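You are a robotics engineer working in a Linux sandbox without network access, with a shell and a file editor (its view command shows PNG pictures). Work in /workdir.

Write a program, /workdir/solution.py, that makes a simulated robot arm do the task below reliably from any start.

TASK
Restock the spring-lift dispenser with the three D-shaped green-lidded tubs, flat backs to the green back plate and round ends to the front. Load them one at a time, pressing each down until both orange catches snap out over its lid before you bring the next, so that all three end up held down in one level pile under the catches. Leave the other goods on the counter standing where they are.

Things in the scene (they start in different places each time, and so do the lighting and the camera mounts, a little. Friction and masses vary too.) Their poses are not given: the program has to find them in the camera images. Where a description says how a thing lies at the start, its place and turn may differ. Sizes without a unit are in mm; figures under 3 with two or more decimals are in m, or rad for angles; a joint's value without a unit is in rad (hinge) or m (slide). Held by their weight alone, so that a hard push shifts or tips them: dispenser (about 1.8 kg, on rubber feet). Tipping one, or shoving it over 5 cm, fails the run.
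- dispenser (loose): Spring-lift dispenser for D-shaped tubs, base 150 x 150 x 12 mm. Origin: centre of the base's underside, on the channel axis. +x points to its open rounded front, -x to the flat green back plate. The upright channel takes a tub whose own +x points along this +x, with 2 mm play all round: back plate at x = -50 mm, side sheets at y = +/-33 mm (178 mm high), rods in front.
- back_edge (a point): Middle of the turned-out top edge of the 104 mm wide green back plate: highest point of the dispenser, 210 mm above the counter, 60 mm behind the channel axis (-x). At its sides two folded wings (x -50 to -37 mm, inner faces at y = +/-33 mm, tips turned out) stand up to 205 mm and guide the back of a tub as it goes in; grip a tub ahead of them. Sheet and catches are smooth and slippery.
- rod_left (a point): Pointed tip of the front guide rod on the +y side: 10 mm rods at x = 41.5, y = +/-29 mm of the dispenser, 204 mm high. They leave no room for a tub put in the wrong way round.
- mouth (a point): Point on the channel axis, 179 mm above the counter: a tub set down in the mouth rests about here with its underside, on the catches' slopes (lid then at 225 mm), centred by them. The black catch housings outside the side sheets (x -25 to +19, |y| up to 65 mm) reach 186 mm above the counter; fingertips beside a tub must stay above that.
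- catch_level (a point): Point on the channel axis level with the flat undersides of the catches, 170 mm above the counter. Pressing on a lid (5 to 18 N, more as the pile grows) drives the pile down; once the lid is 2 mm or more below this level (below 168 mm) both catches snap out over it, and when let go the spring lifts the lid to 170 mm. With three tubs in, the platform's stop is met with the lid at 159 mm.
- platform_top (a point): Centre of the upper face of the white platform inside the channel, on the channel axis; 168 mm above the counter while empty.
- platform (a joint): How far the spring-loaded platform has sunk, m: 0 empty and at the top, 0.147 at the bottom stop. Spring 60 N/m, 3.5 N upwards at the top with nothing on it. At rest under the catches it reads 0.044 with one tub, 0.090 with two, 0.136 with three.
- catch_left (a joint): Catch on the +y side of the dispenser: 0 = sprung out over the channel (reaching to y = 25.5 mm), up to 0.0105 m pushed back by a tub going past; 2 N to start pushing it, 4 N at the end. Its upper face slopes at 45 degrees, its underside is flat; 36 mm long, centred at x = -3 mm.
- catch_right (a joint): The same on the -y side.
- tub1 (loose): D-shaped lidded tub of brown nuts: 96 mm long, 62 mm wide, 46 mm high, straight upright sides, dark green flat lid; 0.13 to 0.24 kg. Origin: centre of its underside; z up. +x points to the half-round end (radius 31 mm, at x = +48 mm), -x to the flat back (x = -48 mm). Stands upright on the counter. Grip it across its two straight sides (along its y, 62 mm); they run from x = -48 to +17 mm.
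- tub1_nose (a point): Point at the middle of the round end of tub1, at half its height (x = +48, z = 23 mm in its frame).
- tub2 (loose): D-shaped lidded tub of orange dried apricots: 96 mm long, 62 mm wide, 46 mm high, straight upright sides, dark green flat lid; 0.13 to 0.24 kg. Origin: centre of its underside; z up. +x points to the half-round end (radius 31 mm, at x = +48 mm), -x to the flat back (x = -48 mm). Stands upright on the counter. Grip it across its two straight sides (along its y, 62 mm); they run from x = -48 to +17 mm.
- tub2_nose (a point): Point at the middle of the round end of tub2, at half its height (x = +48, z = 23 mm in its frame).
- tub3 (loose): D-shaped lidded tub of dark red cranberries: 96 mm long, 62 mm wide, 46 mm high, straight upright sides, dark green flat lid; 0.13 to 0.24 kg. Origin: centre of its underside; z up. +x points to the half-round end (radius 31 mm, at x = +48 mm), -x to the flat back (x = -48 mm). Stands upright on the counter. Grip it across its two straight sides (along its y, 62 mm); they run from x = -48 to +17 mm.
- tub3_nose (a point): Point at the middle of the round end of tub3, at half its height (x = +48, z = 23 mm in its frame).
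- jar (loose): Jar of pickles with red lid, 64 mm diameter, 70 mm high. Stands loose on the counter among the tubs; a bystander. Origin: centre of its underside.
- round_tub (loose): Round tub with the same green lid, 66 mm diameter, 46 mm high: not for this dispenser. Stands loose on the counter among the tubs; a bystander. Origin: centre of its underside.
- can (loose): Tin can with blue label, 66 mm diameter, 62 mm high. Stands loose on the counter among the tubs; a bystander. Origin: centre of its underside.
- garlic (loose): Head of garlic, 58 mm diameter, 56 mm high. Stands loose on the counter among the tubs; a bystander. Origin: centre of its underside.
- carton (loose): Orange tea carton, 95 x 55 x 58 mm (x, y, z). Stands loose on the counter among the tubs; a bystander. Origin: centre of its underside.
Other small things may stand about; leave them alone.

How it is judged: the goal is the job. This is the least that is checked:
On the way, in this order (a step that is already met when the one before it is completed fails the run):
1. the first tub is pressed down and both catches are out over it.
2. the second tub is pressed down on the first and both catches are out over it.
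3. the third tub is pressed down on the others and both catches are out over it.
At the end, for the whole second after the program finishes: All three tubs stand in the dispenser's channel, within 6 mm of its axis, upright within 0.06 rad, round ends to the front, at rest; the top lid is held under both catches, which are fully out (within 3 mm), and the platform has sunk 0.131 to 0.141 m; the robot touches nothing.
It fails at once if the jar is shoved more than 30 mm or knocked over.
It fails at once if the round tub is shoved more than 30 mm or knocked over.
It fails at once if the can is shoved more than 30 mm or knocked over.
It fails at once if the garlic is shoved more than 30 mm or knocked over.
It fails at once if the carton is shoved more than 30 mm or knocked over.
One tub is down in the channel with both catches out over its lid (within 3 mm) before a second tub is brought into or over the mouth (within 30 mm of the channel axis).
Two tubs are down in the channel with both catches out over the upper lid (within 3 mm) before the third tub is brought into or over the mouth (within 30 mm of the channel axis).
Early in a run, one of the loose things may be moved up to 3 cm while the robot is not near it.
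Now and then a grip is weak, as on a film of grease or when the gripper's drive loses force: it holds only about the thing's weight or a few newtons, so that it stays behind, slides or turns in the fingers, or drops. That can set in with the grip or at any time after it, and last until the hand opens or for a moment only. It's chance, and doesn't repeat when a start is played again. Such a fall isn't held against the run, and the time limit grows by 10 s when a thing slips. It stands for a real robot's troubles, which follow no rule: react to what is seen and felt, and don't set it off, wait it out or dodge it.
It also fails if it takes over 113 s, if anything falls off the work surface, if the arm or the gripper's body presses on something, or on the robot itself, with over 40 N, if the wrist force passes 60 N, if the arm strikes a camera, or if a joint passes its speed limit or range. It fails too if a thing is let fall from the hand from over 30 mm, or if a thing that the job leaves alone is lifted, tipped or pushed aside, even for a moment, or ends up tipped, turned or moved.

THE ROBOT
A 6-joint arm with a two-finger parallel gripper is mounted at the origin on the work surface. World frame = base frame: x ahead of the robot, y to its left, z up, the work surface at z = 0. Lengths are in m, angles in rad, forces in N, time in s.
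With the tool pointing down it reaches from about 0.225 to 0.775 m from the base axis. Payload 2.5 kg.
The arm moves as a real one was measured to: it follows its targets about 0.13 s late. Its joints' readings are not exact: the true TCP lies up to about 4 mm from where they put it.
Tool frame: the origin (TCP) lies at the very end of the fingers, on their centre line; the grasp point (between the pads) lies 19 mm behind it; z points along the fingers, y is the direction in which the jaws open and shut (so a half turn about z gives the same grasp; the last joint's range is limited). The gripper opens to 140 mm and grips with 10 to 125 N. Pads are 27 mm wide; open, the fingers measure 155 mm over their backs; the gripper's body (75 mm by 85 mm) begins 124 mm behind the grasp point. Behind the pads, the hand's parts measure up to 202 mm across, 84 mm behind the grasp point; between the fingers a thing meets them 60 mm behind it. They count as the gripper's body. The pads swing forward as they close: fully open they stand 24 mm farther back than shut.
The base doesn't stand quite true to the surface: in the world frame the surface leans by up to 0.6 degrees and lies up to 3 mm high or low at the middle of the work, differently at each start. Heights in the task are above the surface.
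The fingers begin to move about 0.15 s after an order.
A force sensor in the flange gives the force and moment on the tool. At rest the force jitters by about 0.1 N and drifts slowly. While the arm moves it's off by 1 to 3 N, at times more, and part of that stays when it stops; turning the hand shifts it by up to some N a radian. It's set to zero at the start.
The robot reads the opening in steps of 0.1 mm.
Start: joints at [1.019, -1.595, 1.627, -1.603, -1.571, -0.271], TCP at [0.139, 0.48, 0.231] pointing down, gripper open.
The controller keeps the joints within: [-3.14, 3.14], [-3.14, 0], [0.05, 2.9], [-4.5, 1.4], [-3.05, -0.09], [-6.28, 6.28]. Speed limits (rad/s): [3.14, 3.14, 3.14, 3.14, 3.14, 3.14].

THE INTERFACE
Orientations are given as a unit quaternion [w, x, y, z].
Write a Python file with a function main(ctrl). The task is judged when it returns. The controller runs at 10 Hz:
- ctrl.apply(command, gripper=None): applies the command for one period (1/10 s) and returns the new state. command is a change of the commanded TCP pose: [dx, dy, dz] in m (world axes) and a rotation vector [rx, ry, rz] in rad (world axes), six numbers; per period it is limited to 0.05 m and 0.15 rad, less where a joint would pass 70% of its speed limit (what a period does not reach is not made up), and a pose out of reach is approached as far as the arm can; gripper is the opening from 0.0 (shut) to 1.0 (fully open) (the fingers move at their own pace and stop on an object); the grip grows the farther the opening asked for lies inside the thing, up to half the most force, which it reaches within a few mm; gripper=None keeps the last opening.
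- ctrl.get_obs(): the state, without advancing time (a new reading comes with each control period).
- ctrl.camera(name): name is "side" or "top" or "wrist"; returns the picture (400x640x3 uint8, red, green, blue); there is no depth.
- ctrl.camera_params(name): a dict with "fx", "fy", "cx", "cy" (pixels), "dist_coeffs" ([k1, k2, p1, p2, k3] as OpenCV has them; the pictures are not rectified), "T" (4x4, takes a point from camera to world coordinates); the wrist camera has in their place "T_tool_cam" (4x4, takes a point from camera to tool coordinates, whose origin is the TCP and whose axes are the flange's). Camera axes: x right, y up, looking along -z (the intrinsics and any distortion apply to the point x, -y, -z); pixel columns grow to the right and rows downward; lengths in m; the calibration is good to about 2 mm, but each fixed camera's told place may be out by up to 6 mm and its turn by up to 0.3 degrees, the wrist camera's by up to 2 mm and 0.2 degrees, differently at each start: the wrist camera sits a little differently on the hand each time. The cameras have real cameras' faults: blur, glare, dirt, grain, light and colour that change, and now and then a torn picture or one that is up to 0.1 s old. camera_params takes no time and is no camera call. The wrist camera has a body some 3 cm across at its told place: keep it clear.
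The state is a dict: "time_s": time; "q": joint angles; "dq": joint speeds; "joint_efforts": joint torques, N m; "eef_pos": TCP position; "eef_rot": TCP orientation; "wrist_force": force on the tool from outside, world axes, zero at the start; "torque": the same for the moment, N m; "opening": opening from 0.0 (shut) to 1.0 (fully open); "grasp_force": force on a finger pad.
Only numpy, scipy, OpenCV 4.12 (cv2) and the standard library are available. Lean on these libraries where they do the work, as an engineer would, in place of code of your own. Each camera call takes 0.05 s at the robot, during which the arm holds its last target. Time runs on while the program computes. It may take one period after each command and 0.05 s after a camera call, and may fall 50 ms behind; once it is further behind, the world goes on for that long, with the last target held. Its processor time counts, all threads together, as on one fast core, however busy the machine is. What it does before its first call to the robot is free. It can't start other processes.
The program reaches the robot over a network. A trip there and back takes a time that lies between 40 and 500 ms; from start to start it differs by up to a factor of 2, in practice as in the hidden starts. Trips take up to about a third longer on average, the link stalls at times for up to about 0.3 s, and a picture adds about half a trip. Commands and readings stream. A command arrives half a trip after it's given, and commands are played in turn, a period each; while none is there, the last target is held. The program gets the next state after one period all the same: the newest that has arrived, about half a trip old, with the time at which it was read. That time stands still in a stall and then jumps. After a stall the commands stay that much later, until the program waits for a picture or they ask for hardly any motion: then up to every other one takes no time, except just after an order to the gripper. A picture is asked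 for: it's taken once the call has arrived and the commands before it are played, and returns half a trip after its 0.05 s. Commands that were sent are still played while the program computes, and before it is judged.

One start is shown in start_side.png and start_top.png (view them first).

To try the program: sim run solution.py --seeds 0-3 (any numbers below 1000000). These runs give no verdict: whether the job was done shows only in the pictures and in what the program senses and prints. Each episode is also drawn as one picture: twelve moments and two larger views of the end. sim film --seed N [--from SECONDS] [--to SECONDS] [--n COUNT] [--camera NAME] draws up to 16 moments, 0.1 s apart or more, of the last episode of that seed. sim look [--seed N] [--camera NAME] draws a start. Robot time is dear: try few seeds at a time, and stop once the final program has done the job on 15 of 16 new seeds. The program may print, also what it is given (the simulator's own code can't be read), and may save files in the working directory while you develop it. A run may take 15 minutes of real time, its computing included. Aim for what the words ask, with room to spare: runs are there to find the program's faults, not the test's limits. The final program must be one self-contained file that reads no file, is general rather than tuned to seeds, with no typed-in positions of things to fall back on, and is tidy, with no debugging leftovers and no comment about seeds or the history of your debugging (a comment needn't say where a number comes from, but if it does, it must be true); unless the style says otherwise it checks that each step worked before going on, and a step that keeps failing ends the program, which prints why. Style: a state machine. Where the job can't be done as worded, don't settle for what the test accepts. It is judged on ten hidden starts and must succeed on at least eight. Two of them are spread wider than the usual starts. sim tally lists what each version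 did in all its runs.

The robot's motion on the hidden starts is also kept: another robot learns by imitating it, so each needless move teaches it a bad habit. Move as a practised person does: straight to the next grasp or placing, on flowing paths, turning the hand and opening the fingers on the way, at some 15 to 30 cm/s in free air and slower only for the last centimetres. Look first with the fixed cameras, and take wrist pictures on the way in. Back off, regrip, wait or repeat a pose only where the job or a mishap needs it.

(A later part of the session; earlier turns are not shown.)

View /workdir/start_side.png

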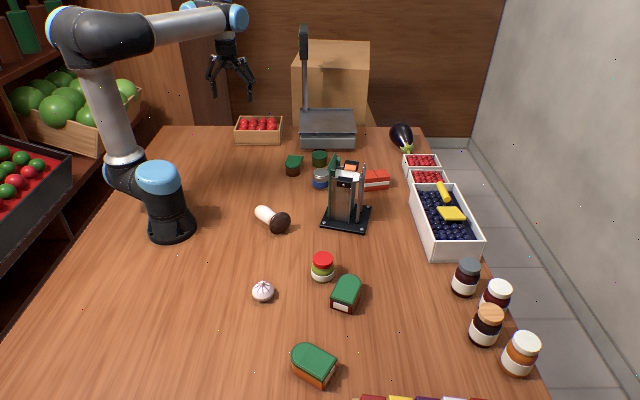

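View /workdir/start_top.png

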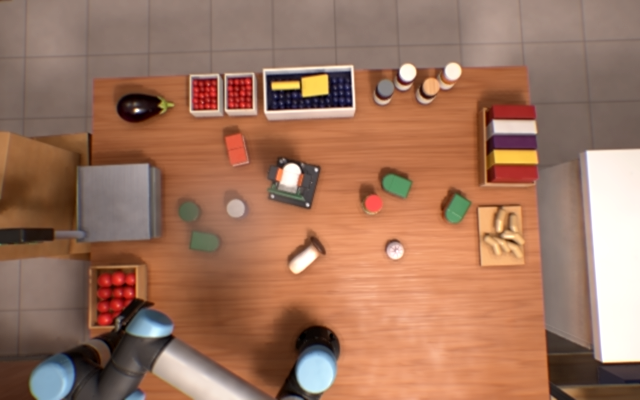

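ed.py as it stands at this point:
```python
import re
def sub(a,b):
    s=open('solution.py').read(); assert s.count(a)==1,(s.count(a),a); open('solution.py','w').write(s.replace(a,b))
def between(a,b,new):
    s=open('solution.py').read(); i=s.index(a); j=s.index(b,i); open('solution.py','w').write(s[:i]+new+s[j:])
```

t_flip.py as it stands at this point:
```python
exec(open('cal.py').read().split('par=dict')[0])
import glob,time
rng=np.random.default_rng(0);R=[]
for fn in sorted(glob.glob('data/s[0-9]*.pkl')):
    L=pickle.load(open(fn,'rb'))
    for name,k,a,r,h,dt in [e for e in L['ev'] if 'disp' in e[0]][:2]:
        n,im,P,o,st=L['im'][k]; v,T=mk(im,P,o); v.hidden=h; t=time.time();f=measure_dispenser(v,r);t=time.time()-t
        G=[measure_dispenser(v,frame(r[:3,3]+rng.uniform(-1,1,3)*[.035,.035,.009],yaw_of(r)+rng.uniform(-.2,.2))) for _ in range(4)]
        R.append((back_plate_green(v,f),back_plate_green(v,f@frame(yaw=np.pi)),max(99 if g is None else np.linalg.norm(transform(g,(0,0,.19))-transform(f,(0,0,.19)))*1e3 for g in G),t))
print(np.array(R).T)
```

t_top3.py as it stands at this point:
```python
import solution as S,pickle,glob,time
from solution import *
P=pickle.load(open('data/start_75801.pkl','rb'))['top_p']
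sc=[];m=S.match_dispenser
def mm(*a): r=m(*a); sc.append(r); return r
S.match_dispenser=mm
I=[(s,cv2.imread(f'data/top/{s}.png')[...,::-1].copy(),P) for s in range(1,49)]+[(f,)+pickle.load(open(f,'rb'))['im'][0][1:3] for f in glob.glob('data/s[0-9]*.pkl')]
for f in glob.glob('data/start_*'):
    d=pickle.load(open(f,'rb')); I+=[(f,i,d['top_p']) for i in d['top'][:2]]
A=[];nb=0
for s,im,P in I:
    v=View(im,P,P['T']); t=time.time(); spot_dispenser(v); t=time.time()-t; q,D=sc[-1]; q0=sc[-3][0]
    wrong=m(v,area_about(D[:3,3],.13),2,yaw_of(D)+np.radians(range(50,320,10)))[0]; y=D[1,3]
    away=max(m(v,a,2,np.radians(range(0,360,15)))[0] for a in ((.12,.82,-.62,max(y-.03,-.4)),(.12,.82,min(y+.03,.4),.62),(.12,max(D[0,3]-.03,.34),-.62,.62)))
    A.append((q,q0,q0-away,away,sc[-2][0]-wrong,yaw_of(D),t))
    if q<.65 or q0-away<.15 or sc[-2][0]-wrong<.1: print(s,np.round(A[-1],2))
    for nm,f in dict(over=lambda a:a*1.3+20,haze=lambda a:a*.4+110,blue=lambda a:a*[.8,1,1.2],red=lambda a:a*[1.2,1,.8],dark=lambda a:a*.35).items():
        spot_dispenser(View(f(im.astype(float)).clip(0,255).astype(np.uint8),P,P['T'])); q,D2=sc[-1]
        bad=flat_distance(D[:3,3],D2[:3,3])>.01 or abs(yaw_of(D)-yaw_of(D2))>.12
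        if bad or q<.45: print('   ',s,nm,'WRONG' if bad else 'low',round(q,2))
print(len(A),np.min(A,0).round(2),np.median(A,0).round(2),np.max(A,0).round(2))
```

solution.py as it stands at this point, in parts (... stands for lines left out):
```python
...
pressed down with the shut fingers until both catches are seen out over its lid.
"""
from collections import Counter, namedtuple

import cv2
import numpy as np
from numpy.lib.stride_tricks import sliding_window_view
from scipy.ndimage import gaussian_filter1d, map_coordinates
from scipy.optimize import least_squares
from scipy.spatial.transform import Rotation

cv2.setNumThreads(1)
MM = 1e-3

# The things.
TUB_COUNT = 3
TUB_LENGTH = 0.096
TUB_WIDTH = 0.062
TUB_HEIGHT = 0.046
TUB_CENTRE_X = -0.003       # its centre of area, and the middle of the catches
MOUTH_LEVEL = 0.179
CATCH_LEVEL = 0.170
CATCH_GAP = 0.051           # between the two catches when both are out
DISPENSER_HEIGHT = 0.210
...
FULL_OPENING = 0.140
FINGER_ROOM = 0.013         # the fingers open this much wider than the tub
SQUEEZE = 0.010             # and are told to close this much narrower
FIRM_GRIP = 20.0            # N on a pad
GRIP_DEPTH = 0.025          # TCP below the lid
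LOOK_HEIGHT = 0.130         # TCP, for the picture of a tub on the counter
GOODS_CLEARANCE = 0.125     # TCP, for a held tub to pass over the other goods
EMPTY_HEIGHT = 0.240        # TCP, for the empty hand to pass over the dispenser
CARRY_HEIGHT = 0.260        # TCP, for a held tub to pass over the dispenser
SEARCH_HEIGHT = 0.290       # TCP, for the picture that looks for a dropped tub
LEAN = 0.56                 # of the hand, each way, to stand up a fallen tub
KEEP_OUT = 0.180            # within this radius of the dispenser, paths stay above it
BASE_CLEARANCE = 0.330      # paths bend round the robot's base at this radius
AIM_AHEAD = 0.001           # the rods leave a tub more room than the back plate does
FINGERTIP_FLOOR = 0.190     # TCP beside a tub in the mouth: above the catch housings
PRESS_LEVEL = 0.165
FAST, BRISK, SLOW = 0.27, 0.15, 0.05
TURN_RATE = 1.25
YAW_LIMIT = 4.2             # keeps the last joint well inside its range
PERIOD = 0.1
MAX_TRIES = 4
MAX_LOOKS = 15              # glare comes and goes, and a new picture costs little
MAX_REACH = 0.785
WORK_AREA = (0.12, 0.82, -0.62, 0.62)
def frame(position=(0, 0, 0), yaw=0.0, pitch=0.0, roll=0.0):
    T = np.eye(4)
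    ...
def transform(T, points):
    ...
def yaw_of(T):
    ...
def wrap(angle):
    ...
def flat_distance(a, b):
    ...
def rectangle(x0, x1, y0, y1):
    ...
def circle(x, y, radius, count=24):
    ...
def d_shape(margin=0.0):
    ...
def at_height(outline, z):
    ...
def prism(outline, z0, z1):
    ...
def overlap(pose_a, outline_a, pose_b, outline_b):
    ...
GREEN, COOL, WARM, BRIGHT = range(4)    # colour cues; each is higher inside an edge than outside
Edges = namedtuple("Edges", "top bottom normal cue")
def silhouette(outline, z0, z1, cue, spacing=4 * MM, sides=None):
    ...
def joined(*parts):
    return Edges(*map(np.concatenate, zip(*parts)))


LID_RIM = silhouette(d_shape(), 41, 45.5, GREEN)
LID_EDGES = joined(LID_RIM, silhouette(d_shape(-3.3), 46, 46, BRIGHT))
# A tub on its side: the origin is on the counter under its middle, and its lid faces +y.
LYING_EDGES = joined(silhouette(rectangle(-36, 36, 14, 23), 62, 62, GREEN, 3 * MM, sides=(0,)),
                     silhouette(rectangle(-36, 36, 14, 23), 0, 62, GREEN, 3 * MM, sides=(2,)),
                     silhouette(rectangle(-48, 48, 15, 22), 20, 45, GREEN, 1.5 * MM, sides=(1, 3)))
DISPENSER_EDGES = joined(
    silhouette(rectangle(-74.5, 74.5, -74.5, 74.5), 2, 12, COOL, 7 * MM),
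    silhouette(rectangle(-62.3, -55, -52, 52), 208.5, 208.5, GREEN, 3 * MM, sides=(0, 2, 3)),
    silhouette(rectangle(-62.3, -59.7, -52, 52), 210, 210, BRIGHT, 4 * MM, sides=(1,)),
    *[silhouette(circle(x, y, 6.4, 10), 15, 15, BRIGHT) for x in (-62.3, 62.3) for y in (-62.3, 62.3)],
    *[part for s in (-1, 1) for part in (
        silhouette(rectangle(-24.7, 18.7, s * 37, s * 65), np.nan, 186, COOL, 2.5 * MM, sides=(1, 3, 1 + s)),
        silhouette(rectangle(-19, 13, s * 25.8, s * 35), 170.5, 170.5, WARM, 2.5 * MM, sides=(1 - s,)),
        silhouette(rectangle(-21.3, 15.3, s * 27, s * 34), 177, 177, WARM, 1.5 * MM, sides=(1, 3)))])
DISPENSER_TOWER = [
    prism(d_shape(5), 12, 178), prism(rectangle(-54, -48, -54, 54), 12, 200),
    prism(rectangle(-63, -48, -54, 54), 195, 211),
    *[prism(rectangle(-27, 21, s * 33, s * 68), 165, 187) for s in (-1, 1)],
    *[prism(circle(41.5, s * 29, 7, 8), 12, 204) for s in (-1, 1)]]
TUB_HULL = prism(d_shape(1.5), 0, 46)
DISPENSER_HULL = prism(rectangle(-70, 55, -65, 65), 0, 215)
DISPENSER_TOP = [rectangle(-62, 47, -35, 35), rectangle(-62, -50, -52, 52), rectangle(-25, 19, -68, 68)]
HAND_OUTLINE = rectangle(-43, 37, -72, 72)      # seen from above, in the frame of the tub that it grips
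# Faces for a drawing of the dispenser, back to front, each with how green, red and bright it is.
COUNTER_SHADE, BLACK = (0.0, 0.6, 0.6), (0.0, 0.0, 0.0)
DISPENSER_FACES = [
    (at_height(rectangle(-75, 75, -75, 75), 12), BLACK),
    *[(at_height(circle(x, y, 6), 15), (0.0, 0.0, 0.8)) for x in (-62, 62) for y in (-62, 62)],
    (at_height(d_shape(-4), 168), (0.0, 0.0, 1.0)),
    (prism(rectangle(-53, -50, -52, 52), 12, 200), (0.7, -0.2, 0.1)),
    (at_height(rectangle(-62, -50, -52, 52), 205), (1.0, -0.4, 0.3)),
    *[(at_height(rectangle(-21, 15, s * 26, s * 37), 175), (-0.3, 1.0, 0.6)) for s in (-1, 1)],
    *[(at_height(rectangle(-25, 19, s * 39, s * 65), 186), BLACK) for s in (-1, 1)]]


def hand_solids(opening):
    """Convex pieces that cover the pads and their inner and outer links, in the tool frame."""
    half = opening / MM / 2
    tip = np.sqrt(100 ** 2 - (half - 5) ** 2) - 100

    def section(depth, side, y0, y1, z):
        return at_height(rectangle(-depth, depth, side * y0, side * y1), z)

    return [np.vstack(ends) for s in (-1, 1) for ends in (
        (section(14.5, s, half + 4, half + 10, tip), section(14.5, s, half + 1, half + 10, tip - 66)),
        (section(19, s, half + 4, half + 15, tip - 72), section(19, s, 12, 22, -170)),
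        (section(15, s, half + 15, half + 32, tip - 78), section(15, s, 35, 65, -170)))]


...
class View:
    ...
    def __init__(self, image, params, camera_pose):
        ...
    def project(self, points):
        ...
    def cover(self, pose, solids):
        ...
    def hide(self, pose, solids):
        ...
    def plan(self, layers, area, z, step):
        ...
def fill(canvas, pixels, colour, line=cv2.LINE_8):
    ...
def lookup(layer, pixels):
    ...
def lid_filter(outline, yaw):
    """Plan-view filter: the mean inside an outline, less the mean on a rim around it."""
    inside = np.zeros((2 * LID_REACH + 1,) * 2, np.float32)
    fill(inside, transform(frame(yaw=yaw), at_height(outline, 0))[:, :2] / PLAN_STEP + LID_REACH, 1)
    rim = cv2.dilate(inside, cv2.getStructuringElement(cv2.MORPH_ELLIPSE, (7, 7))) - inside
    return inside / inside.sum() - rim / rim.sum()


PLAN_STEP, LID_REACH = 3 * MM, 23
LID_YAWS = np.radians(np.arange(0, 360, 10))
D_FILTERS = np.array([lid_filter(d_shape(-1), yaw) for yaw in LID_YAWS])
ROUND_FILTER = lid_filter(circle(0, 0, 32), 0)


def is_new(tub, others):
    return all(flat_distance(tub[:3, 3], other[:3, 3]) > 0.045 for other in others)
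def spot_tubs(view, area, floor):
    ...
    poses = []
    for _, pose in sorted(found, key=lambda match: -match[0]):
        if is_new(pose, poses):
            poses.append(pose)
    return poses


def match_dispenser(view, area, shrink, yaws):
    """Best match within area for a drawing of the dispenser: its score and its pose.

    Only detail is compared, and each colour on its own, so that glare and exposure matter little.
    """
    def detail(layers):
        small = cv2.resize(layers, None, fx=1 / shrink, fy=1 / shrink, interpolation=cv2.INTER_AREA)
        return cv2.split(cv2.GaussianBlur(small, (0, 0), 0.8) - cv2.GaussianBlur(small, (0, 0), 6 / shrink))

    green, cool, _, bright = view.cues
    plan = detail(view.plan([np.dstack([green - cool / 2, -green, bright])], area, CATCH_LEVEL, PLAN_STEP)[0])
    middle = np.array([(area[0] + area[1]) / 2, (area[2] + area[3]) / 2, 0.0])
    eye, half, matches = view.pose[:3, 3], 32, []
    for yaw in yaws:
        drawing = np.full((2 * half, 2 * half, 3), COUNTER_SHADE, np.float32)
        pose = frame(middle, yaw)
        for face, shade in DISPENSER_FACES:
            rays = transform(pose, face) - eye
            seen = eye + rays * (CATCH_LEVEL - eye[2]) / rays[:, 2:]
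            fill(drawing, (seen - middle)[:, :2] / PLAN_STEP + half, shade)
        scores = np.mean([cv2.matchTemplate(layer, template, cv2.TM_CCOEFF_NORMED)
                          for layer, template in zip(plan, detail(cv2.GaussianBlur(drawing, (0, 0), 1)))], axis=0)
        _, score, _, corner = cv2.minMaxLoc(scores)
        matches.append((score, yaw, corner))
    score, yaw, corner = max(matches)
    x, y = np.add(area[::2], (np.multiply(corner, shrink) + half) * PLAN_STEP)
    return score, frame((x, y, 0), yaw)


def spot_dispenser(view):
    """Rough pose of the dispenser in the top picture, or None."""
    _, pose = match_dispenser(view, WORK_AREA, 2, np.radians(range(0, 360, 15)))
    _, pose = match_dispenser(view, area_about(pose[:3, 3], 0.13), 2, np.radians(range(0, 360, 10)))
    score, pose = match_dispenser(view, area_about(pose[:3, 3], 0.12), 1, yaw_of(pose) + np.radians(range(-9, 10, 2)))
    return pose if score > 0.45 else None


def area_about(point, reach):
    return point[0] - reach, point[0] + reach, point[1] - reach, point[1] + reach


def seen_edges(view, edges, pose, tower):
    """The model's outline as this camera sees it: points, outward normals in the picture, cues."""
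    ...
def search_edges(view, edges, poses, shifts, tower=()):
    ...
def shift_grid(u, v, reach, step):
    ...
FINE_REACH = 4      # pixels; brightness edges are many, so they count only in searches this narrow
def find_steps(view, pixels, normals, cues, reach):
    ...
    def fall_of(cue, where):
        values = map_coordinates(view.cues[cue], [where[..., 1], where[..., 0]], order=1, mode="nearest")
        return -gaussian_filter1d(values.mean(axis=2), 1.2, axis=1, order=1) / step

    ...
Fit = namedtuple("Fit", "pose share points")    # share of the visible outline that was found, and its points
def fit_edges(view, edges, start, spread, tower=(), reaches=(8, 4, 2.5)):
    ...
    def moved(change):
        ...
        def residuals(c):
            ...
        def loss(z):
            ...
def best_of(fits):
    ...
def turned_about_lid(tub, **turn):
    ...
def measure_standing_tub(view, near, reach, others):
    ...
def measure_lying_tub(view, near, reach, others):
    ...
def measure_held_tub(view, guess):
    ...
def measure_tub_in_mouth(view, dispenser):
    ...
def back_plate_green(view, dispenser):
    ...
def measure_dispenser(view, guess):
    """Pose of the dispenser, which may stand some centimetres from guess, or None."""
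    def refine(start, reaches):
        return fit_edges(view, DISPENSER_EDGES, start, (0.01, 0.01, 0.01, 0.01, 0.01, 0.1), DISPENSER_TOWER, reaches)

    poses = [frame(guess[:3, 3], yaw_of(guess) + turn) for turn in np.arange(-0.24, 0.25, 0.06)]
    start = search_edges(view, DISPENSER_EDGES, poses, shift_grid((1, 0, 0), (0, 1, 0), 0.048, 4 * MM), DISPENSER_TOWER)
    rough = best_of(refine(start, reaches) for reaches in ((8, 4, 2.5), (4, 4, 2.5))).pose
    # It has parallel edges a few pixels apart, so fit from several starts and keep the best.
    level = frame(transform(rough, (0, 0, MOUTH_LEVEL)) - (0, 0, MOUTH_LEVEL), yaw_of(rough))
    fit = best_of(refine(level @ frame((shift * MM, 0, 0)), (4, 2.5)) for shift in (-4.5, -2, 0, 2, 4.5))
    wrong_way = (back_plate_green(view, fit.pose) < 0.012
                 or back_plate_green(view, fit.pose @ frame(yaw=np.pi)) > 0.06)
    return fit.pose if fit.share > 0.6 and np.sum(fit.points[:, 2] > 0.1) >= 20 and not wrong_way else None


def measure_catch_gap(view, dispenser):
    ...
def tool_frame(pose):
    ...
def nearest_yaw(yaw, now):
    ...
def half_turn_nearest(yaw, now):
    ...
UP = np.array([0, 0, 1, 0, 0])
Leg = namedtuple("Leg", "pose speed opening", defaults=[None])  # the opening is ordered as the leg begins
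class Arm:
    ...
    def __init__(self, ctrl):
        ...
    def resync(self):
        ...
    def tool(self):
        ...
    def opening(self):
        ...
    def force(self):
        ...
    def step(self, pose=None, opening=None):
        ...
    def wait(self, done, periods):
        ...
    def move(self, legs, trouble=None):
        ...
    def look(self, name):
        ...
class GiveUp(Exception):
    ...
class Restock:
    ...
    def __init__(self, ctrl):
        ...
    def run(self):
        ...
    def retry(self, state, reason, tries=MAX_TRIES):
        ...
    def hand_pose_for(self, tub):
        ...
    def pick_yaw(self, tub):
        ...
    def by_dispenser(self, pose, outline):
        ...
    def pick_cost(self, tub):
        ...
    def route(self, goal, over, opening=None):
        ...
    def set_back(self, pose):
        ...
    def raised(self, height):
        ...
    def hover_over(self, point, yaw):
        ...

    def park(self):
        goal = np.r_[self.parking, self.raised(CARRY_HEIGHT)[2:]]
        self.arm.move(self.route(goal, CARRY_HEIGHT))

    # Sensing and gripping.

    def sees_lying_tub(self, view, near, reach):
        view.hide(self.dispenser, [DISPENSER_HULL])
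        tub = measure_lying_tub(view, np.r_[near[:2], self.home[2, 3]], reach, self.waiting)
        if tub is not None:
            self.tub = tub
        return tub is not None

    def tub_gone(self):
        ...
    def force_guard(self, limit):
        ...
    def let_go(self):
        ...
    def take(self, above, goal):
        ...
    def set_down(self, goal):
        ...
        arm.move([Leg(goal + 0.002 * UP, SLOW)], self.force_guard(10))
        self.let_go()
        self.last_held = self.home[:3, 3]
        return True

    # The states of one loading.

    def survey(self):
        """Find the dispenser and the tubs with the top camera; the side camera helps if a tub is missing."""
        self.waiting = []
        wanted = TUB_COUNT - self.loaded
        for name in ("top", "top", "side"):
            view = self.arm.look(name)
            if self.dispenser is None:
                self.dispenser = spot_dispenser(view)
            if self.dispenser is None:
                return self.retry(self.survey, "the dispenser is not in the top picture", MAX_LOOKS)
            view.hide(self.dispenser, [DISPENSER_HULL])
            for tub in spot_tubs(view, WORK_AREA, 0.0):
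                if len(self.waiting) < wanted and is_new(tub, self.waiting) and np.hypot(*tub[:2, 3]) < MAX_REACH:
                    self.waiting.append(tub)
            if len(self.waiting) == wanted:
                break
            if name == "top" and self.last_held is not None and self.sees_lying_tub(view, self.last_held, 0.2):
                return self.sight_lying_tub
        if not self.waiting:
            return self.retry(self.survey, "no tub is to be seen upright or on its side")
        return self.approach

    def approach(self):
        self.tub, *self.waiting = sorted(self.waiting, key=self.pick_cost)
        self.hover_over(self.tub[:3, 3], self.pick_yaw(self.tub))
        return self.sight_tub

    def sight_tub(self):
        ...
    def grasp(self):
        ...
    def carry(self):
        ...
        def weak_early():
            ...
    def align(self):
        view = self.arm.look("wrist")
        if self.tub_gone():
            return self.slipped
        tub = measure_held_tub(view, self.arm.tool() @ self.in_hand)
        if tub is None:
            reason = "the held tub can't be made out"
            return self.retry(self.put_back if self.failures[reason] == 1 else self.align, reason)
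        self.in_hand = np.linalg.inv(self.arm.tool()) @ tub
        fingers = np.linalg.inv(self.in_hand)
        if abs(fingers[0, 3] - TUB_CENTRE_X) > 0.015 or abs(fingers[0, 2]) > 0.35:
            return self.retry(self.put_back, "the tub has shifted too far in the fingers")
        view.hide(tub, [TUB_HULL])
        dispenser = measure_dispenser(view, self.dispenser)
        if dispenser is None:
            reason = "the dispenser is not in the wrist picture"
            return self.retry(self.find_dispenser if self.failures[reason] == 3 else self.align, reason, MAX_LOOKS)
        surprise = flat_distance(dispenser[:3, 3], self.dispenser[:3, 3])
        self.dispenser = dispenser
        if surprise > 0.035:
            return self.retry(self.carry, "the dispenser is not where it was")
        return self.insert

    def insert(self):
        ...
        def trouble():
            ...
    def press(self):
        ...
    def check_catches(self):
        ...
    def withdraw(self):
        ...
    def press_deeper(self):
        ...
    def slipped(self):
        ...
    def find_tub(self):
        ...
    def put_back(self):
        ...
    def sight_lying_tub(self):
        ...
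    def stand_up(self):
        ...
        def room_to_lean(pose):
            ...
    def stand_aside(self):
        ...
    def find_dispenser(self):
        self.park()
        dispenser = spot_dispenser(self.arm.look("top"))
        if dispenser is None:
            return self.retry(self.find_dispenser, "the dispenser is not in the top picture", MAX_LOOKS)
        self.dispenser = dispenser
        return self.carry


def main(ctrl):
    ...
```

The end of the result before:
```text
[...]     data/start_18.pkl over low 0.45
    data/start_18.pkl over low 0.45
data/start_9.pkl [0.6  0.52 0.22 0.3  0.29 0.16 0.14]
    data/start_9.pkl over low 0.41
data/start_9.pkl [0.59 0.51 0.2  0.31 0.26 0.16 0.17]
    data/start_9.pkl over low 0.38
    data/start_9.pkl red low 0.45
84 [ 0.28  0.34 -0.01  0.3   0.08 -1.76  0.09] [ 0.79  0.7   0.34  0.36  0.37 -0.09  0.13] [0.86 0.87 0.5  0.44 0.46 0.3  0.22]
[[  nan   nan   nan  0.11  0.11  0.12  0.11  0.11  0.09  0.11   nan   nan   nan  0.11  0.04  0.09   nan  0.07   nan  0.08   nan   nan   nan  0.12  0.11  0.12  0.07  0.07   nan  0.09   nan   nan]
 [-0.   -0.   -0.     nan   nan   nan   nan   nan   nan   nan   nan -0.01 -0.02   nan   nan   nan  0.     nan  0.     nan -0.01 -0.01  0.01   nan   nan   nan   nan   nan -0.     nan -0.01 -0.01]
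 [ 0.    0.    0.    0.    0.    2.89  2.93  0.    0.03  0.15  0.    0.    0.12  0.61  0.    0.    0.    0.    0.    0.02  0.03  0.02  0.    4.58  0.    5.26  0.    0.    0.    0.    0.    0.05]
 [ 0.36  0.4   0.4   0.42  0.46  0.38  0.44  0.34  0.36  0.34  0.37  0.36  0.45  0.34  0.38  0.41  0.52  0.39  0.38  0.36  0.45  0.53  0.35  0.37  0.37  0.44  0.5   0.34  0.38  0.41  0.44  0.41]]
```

```bash
cd /workdir; cat > t_ch.py <<'E'
import pickle,glob,sys,types,numpy as np,cv2
src=open('solution.py').read()
V={'cur':("green - cool / 2, -green, bright",None),
 'g+':("np.minimum(green, green - cool).clip(0), -green, bright",0),
 'g+w':("np.minimum(green, green - cool).clip(0), -cool, bright",0),
 'g2w':("np.minimum(green, green - cool/2).clip(0), -cool, bright",0),
 'g2w3':("np.minimum(green, green - cool/2).clip(0), -cool-green, bright",0),
}
for nm,(ch,z) in V.items():
  for dog in (6,10):
    s=src.replace("green - cool / 2, -green, bright",ch).replace('6 / shrink',f'{dog} / shrink')
    if z==0: s=s.replace('(-0.3, 1.0, 0.6)','(0,1.0,0.6)')
    if 'w' in nm: s=s.replace('(0.7, -0.2,','(0.7, 0,').replace('(1.0, -0.4,','(1.0, 0,')
    S=types.ModuleType('S'); exec(s,S.__dict__); out=''
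    for k,c,y in ((2001,(.65,.08),.3),(2002,(.6,.05),-.19),(2014,(.61,-.08),0),(11,(.607,-.065),-.25),(9,(.634,.005),.17),(37,(.516,-.054),.12),(39,(.543,.12),-.1),(40846,(.572,.088),-.26)):
        d=pickle.load(open(f'data/start_{k}.pkl','rb'))
        for cam in ('top','side'):
            P=d[cam+'_p']; v=S.View(d[cam][0],P,P['T']); Y=np.radians(range(0,360,15))
            q,D=S.match_dispenser(v,S.area_about(c,.13),2,y+np.radians([-7,8]))
            away=max(S.match_dispenser(v,a,2,Y)[0] for a in ((.12,.82,-.62,c[1]-.03),(.12,.82,c[1]+.03,.62),(.12,c[0]-.03,-.62,.62)))
            w=S.match_dispenser(v,S.area_about(c,.13),2,y+np.radians(range(50,320,10)))[0]
            out+=f' {q*100:.0f}/{away*100:.0f}/{w*100:.0f}'
        out+=' |'
    print(nm,dog,out)
E
python3 t_ch.py > c.txt & 
cat > t_off.py <<'E'
exec(open('cal.py').read().split('par=dict')[0])
import glob,time
rng=np.random.default_rng(0)
fits=[];f0=S.fit_edges
def f1(*a,**k): r=f0(*a,**k);fits.append((a[2],r));return r
S.fit_edges=f1
for fn in sorted(glob.glob('data/s[0-9]*.pkl')):
    L=pickle.load(open(fn,'rb'))
    for name,k,a,r,h,dt in [e for e in L['ev'] if 'disp' in e[0]][:2]:
        n,im,P,o,st=L['im'][k]; v,T=mk(im,P,o); v.hidden=h
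        for _ in range(4):
            d=rng.uniform(-1,1,3)*[.035,.035,.009]; fits.clear(); g=measure_dispenser(v,frame(r[:3,3]+d,yaw_of(r)+rng.uniform(-.2,.2))); e=lambda g:(transform(g,(0,0,.19))-transform(r,(0,0,.19)))*1e3
            if np.linalg.norm(e(g))>2.6: print(fn,k,d*1e3,e(g),'start',e(fits[0][0]),round(yaw_of(fits[0][0])-yaw_of(r),2),[round(float(f.share),2) for _,f in fits])
E
python3 t_off.py; wait; cat c.txt
```

```text
data/s10.pkl 5 [18.04 -0.18  0.53] [-1.95  0.23  1.82] start [-0.35  1.14  0.55] -0.01 [0.68, 0.9, 0.51, 0.87, 0.9, 0.68, 0.6]
data/s10.pkl 5 [-5.97 16.41  3.8 ] [-1.81  0.76  4.67] start [-0.37  1.74  3.82] -0.01 [0.68, 0.85, 0.55, 0.65, 0.84, 0.84, 0.58]
data/s10.pkl 5 [-26.95  16.03   7.69] [-1.95  0.23  1.82] start [-1.35  1.35  7.71] 0.01 [0.9, 0.86, 0.51, 0.52, 0.9, 0.68, 0.6]
data/s10.pkl 5 [-33.97  25.45   8.66] [-1.97  0.17  2.06] start [-0.37  2.78  8.68] 0.0 [0.68, 0.86, 0.55, 0.81, 0.84, 0.89, 0.56]
data/s1002.pkl 2 [ -1.4  -18.73   5.43] [ 0.03 -1.15  3.29] start [ 0.13 -2.85  5.44] -0.01 [0.86, 0.87, 0.61, 0.72, 0.87, 0.87, 0.66]
data/s4.pkl 20 [-18.74  17.41   2.59] [0.43 0.69 4.58] start [-2.57  1.93  2.59] 0.03 [0.52, 0.64, 0.44, 0.56, 0.67, 0.86, 0.62]
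data/s48.pkl 6 [-22.88   6.05   8.25] [ 0.66 -1.21  4.81] start [-2.2  -2.8   8.25] -0.03 [0.59, 0.65, 0.43, 0.57, 0.62, 0.84, 0.85]
data/s8.pkl 5 [20.22  7.47 -5.55] [-1.84 -0.31  1.86] start [-1.31  0.29 -5.54] 0.03 [0.91, 0.9, 0.57, 0.83, 0.9, 0.66, 0.66]
data/s8.pkl 5 [ 0.42 22.09 -5.09] [-1.84 -0.31  1.86] start [-1.11 -1.09 -5.08] 0.01 [0.91, 0.9, 0.57, 0.83, 0.9, 0.66, 0.66]
data/s8.pkl 5 [  3.57 -21.57  -7.79] [-1.84 -0.31  1.86] start [-1.95 -0.75 -7.78] -0.01 [0.91, 0.9, 0.57, 0.83, 0.9, 0.66, 0.66]
data/s8.pkl 5 [22.49 -7.12 -3.71] [-1.84 -0.31  1.86] start [-3.04  1.71 -3.7 ] 0.03 [0.9, 0.91, 0.57, 0.83, 0.9, 0.66, 0.66]
cur 6  52/34/27 61/47/43 | 21/38/31 19/36/25 | 38/31/33 65/42/29 | 31/33/27 60/40/31 | 61/30/38 66/49/33 | 58/31/27 42/35/23 | 73/34/45 57/46/33 | 70/37/42 47/39/30 |
cur 10  58/45/32 68/52/57 | 31/46/35 21/42/25 | 45/39/41 70/47/36 | 35/39/33 65/47/35 | 69/39/44 71/53/39 | 61/38/30 45/37/30 | 77/42/51 61/44/41 | 73/44/48 53/44/34 |
g+ 6  50/41/25 49/41/35 | 20/44/29 15/44/22 | 43/42/28 68/41/27 | 45/43/24 61/43/33 | 67/42/36 60/42/28 | 68/42/34 43/50/27 | 73/40/40 55/49/36 | 49/47/41 44/46/26 |
g+ 10  56/45/32 55/45/47 | 26/45/38 22/47/26 | 52/41/33 73/43/33 | 53/41/30 65/40/37 | 75/40/46 66/47/37 | 73/42/40 44/43/35 | 77/47/48 58/44/42 | 52/45/45 50/46/30 |
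g+w 6  53/39/30 45/41/31 | 19/45/28 14/47/22 | 54/42/39 65/41/28 | 56/45/27 58/44/32 | 73/38/43 58/41/28 | 76/44/45 43/51/28 | 72/41/44 56/51/37 | 49/48/44 43/41/25 |
g+w 10  58/40/33 51/44/43 | 26/41/38 23/50/26 | 62/41/44 72/42/36 | 64/40/36 63/37/37 | 79/36/46 64/46/35 | 80/46/51 46/45/35 | 76/41/49 59/45/43 | 52/45/49 50/46/32 |
g2w 6  53/40/30 45/42/31 | 11/46/27 14/41/23 | 54/45/39 65/43/28 | 55/40/27 58/44/32 | 71/39/43 57/39/28 | 75/39/45 44/43/27 | 73/38/44 56/47/36 | 49/44/44 43/44/25 |
g2w 10  57/39/33 51/42/43 | 19/41/32 23/47/26 | 62/41/45 72/46/36 | 63/41/36 63/37/37 | 78/39/47 64/46/35 | 79/40/51 46/44/35 | 77/41/49 60/46/42 | 52/44/49 50/47/31 |
g2w3 6  51/40/29 47/41/33 | 11/46/28 15/42/23 | 50/45/36 66/44/27 | 51/40/25 59/44/32 | 69/40/41 58/39/27 | 72/38/41 43/41/27 | 73/38/44 56/47/36 | 49/44/44 44/43/25 |
g2w3 10  57/38/32 53/42/45 | 19/40/32 23/46/26 | 58/41/41 72/46/35 | 59/42/35 63/37/37 | 76/39/46 65/47/35 | 77/40/48 45/44/34 | 77/41/48 59/46/42 | 52/44/49 50/46/30 |
```

```bash
cd /workdir; python3 - <<'E'
from ed import *
between('# Faces for a drawing','def hand_solids','''# Faces for a drawing of the dispenser, back to front, each with how green, red, warm and bright it is.
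COUNTER_SHADE, BLACK = (0, 0.6, 0.6, 0.6), (0, 0, 0, 0)
DISPENSER_FACES = [
    (at_height(rectangle(-75, 75, -75, 75), 12), BLACK),
    *[(at_height(circle(x, y, 6), 15), (0, 0, 0, 0.8)) for x in (-62, 62) for y in (-62, 62)],
    (prism(rectangle(-53, -50, -52, 52), 12, 200), (0.7, -0.2, 0, 0.1)),
    (prism(rectangle(-50, 20, -35, 35), 12, 168), (0, 0.1, 0.1, 0.2)),
    (at_height(d_shape(-4), 168), (0, 0, 0, 1)),
    (at_height(rectangle(-62, -50, -52, 52), 205), (1, -0.4, 0, 0.3)),
    *[(at_height(rectangle(-21, 15, s * 26, s * 37), 175), (0, 1, 1, 0.6)) for s in (-1, 1)],
    *[(prism(rectangle(-25, 19, s * 39, s * 65), 178, 186), BLACK) for s in (-1, 1)]]


''')
between('def match_dispenser','def area_about','''def dispenser_scores(view, area, shrink, yaws):
    """How well a drawing of the dispenser matches the picture, for each yaw and each place in area.

    Only detail is compared, and each colour on its own, so that glare and exposure matter little.
    """
    def detail(layers):
        small = cv2.resize(layers, None, fx=1 / shrink, fy=1 / shrink, interpolation=cv2.INTER_AREA)
        return cv2.split(cv2.GaussianBlur(small, (0, 0), 0.8) - cv2.GaussianBlur(small, (0, 0), 9 / shrink))

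    green, cool, warm, bright = view.cues
    colours = np.dstack([np.minimum(green, green - cool).clip(0), -green, warm, bright])
    plan = detail(view.plan([colours], area, CATCH_LEVEL, PLAN_STEP)[0])
    middle = np.array([(area[0] + area[1]) / 2, (area[2] + area[3]) / 2, 0.0])
    eye, scores = view.pose[:3, 3], []
    for yaw in yaws:
        drawing = np.full((2 * DRAWING_REACH, 2 * DRAWING_REACH, 4), COUNTER_SHADE, np.float32)
        pose = frame(middle, yaw)
        for face, shade in DISPENSER_FACES:
            rays = transform(pose, face) - eye
            seen = eye + rays * (CATCH_LEVEL - eye[2]) / rays[:, 2:]
            fill(drawing, (seen - middle)[:, :2] / PLAN_STEP + DRAWING_REACH, shade)
        templates = detail(cv2.GaussianBlur(drawing, (0, 0), 1))
        scores.append(np.mean([cv2.matchTemplate(layer, template, cv2.TM_CCOEFF_NORMED)
                               for layer, template in zip(plan, templates)], axis=0))
    return np.array(scores)


def match_dispenser(views, area, shrink, degrees):
    """Score and pose of the dispenser's best match within area, over all the views together."""
    yaws = np.radians(degrees)
    slack = (1, 3, 3) if len(views) > 1 else 1      # the cameras disagree a little about places
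    scores = np.mean([maximum_filter(dispenser_scores(view, area, shrink, yaws), slack) for view in views], axis=0)
    k, row, column = np.unravel_index(scores.argmax(), scores.shape)
    x, y = np.add(area[::2], (np.array([column, row]) * shrink + DRAWING_REACH) * PLAN_STEP)
    return scores.max(), frame((x, y, 0), yaws[k])


def spot_dispenser(top, side):
    """Rough pose of the dispenser from the two fixed cameras, or None."""
    _, pose = match_dispenser((top, side), WORK_AREA, 3, range(0, 360, 15))
    score, pose = match_dispenser((top, side), area_about(pose[:3, 3], 0.135), 3, range(0, 360, 10))
    if score < 0.42:
        return None
    for view in (top, side):
        score, finer = match_dispenser([view], area_about(pose[:3, 3], 0.125), 1,
                                       np.degrees(yaw_of(pose)) + np.arange(-12, 13, 3))
        if score > 0.45:
            return finer
    return pose


''')
sub('PLAN_STEP, LID_REACH = 3 * MM, 23\n','PLAN_STEP = 3 * MM\nLID_REACH, DRAWING_REACH = 23, 33       # half sizes of the templates, in plan steps\n')
sub('map_coordinates\n','map_coordinates, maximum_filter\n')
between('    def survey','    def approach','''    def survey(self):
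        """Find the dispenser and the tubs with the fixed cameras."""
        side, top = self.arm.look("side"), self.arm.look("top")
        if self.dispenser is None:
            self.dispenser = spot_dispenser(top, side)
        if self.dispenser is None:
            return self.retry(self.survey, "the fixed cameras don't show the dispenser", MAX_LOOKS)
        self.waiting = []
        if self.note_tubs(top):
            return self.approach
        if self.last_held is not None and self.sees_lying_tub(top, self.last_held, 0.2):
            return self.sight_lying_tub
        if not self.note_tubs(self.arm.look("top")):
            self.note_tubs(side)
        if not self.waiting:
            return self.retry(self.survey, "no tub is to be seen upright or on its side")
        return self.approach

''')
sub('''    def sees_lying_tub''','''    def note_tubs(self, view):
        """Add the tubs that a fixed camera sees to those waiting; says whether all are now accounted for."""
        wanted = TUB_COUNT - self.loaded
        view.hide(self.dispenser, [DISPENSER_HULL])
        for tub in spot_tubs(view, WORK_AREA, 0.0):
            if len(self.waiting) < wanted and is_new(tub, self.waiting) and np.hypot(*tub[:2, 3]) < MAX_REACH:
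                self.waiting.append(tub)
        return len(self.waiting) == wanted

    def sees_lying_tub''')
sub('spot_dispenser(self.arm.look("top"))','spot_dispenser(self.arm.look("top"), self.arm.look("side"))')
sub('"the dispenser is not in the top picture"','"the fixed cameras don\'t show the dispenser"')
between('    start = search_edges(view, DISPENSER_EDGES','    wrong_way','''    shifts = shift_grid((1, 0, 0), (0, 1, 0), 0.048, 4 * MM)
    start = search_edges(view, DISPENSER_EDGES, poses, shifts, DISPENSER_TOWER)
    fit = best_of(refine(start, reaches) for reaches in ((8, 4, 2.5), (4, 2.5)))
    # It has parallel edges a few pixels apart, so fit again from starts ahead, behind, above and below.
    for nudges in ([(x, 0, 0) for x in (-2.5, 2, 4.5)], [(0, 0, z) for z in (-4, 4)]):
        level = frame(transform(fit.pose, (0, 0, MOUTH_LEVEL)) - (0, 0, MOUTH_LEVEL), yaw_of(fit.pose))
        fit = best_of([refine(level @ frame(np.multiply(nudge, MM)), (4, 2.5)) for nudge in nudges] + [fit])
''')
sub('if surprise > 0.035:','if surprise > 0.028:')
E
cat > t_both.py <<'E'
import solution as S,pickle,glob,time
from solution import *
sc=[];m=S.match_dispenser
def mm(*a): r=m(*a); sc.append(r); return r
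S.match_dispenser=mm
for fn in sorted(glob.glob('data/start_*')):
    d=pickle.load(open(fn,'rb')); mk=lambda f:[View(f(d[c][0].astype(float)).clip(0,255).astype(np.uint8),d[c+'_p'],d[c+'_p']['T']) for c in ('top','side')]
    V=mk(lambda a:a); sc.clear(); t=time.time(); D=spot_dispenser(*V); t=time.time()-t; q=[round(float(s[0]),2) for s in sc]; x,y=D[:2,3]
    w=m(V,area_about(D[:3,3],.135),3,np.degrees(yaw_of(D))+np.arange(50,320,10))[0]; away=max(m(V,a,3,range(0,360,15))[0] for a in ((.12,.82,-.62,y-.03),(.12,.82,y+.03,.62),(.12,x-.03,-.62,.62)))
    txt=''
    for nm,f in dict(over=lambda a:a*1.3+20,haze=lambda a:a*.4+110,blue=lambda a:a*[.8,1,1.2],red=lambda a:a*[1.2,1,.8],dark=lambda a:a*.35).items():
        sc.clear(); D2=spot_dispenser(*mk(f)); txt+=f' {nm} {sc[1][0]:.2f}'+(' NONE' if D2 is None else ' WRONG' if flat_distance(D[:3,3],D2[:3,3])>.03 or abs(yaw_of(D)-yaw_of(D2))>.16 else '')
    print(fn[11:-4],D[:2,3].round(3),round(yaw_of(D),2),q,f'away {away:.2f} turned {w:.2f} t {t:.2f}',txt)
E
python3 t_flip.py > f.txt & python3 t_both.py; wait; cat f.txt
```

```text
11 [ 0.613 -0.067] -0.24 [0.57, 0.63, 0.56] away 0.27 turned 0.38 t 0.26  over 0.40 NONE haze 0.65 blue 0.47 red 0.41 NONE dark 0.64
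18 [0.601 0.101] -0.23 [0.57, 0.62, 0.81] away 0.38 turned 0.40 t 0.24  over 0.51 haze 0.62 blue 0.47 red 0.51 dark 0.62
2001 [0.67  0.086] 0.28 [0.43, 0.62, 0.63] away 0.32 turned 0.39 t 0.27  over 0.47 haze 0.66 blue 0.54 red 0.50 dark 0.64
2002 [0.664 0.047] -0.24 [0.42, 0.51, 0.61] away 0.31 turned 0.34 t 0.27  over 0.43 haze 0.53 blue 0.39 NONE red 0.46 dark 0.53
2014 [ 0.628 -0.082] 0.0 [0.6, 0.63, 0.59] away 0.30 turned 0.41 t 0.24  over 0.45 haze 0.68 blue 0.54 red 0.46 dark 0.65
37 [ 0.517 -0.055] 0.12 [0.6, 0.64, 0.75] away 0.31 turned 0.36 t 0.30  over 0.50 haze 0.66 blue 0.50 red 0.47 dark 0.65
39 [0.541 0.119] -0.12 [0.69, 0.73, 0.8] away 0.33 turned 0.46 t 0.28  over 0.73 haze 0.74 blue 0.59 red 0.69 dark 0.74
40846 [0.574 0.092] -0.3 [0.55, 0.58, 0.61] away 0.31 turned 0.43 t 0.25  over 0.48 haze 0.58 blue 0.57 red 0.56 dark 0.59
75801 [0.55  0.059] 0.24 [0.73, 0.77, 0.89] away 0.32 turned 0.50 t 0.26  over 0.77 haze 0.78 blue 0.60 red 0.73 dark 0.78
9 [0.64  0.008] 0.17 [0.68, 0.76, 0.74] away 0.36 turned 0.44 t 0.24  over 0.67 haze 0.77 blue 0.61 red 0.63 dark 0.76
[[  nan   nan   nan  0.11  0.11  0.12  0.11  0.11  0.09  0.11   nan   nan   nan  0.11  0.04  0.09   nan  0.07   nan  0.08   nan   nan   nan  0.12  0.11  0.12  0.07  0.07   nan  0.09   nan   nan]
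 [-0.   -0.   -0.     nan   nan   nan   nan   nan   nan   nan   nan -0.01 -0.02   nan   nan   nan  0.     nan  0.     nan -0.01 -0.01  0.01   nan   nan   nan   nan   nan -0.     nan -0.01 -0.01]
 [ 0.    0.    0.    0.03  0.02  0.07  3.9   0.    0.05  0.71  0.44  0.    0.48  0.21  0.    0.07  0.    0.1   0.    0.07  0.08  0.19  0.    0.07  0.    0.04  0.    0.08  0.    0.04  0.    0.  ]
 [ 0.46  0.37  0.46  0.38  0.34  0.41  0.34  0.31  0.34  0.36  0.35  0.32  0.38  0.29  0.36  0.3   0.32  0.33  0.3   0.35  0.4   0.32  0.29  0.29  0.3   0.29  0.37  0.3   0.31  0.45  0.35  0.33]]
```

```bash
cd /workdir; python3 - <<'E'
from ed import *
between('    _, pose = match_dispenser((top, side), WORK_AREA','    if score < 0.42','''    x0, x1, y0, y1 = WORK_AREA
    middle = (x0 + x1) / 2
    candidates = [match_dispenser((top, side), (*depth, y0, y1), 3, range(0, 360, 15))[1]
                  for depth in ((x0, middle + 0.13), (middle - 0.09, x1 + 0.05))]
    score, pose = max((match_dispenser((top, side), area_about(pose[:3, 3], 0.135), 3, range(0, 360, 10))
                       for pose in candidates), key=lambda match: match[0])
''')
E
python3 t_both.py; awk 'length>120{print "long",FNR}' solution.py; md5sum solution.py; for r in 2001-2002 2014; do sim run solution.py --seeds $r | sed 's/(forces smoothed[^)]*)//' | grep -v -e printed: -e drawn -e 'tub [12] is'; done
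```

```text
11 [ 0.612 -0.067] -0.24 [0.28, 0.63, 0.23, 0.64, 0.56] away 0.27 turned 0.37 t 0.49  over 0.40 NONE haze 0.65 blue 0.47 red 0.42 NONE dark 0.64
18 [0.6   0.101] -0.23 [0.35, 0.58, 0.34, 0.6, 0.81] away 0.38 turned 0.40 t 0.39  over 0.48 haze 0.58 blue 0.44 red 0.48 dark 0.58
2001 [0.669 0.086] 0.28 [0.28, 0.6, 0.29, 0.62, 0.63] away 0.32 turned 0.39 t 0.44  over 0.46 haze 0.62 blue 0.55 red 0.47 dark 0.61
2002 [0.666 0.05 ] -0.19 [0.27, 0.49, 0.27, 0.51, 0.61] away 0.31 turned 0.34 t 0.48  over 0.40 haze 0.52 blue 0.38 NONE red 0.47 dark 0.51
2014 [ 0.63  -0.082] 0.0 [0.3, 0.63, 0.28, 0.64, 0.58] away 0.30 turned 0.41 t 0.37  over 0.45 haze 0.68 blue 0.53 red 0.47 dark 0.65
37 [ 0.516 -0.055] 0.12 [0.39, 0.56, 0.63, 0.63, 0.75] away 0.31 turned 0.37 t 0.38  over 0.44 haze 0.58 blue 0.45 red 0.43 dark 0.57
39 [0.543 0.119] -0.12 [0.36, 0.68, 0.25, 0.74, 0.81] away 0.33 turned 0.46 t 0.58  over 0.67 haze 0.68 blue 0.55 red 0.60 dark 0.68
40846 [0.573 0.092] -0.3 [0.3, 0.54, 0.28, 0.57, 0.61] away 0.31 turned 0.43 t 0.35  over 0.46 haze 0.54 blue 0.52 red 0.52 dark 0.55
75801 [0.549 0.059] 0.24 [0.39, 0.78, 0.38, 0.77, 0.89] away 0.32 turned 0.50 t 0.38  over 0.76 haze 0.79 blue 0.60 red 0.74 dark 0.78
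9 [0.639 0.008] 0.17 [0.26, 0.76, 0.25, 0.76, 0.74] away 0.36 turned 0.44 t 0.58  over 0.68 haze 0.78 blue 0.60 red 0.64 dark 0.77
51de355e15e689d0140f6805ec78fd83  solution.py
seed 2001: ran (43.76 s, 1.18 s of it while the program computed)
  peaks : {'wrist_N': 17.92, 'joint_speed': 0.49}
    8.2 s: the dispenser is not where it was
    41.2 s: tub 3 is under both catches
seed 2002: ran (41.38 s, 0.8 s of it while the program computed)
  peaks : {'wrist_N': 17.54, 'joint_speed': 0.37}
    38.9 s: tub 3 is under both catches
2 run
seed 2014: ran (43.25 s, 0.87 s of it while the program computed)
  peaks : {'wrist_N': 11.26, 'joint_speed': 0.47}
    40.6 s: tub 3 is under both catches
1 run
```

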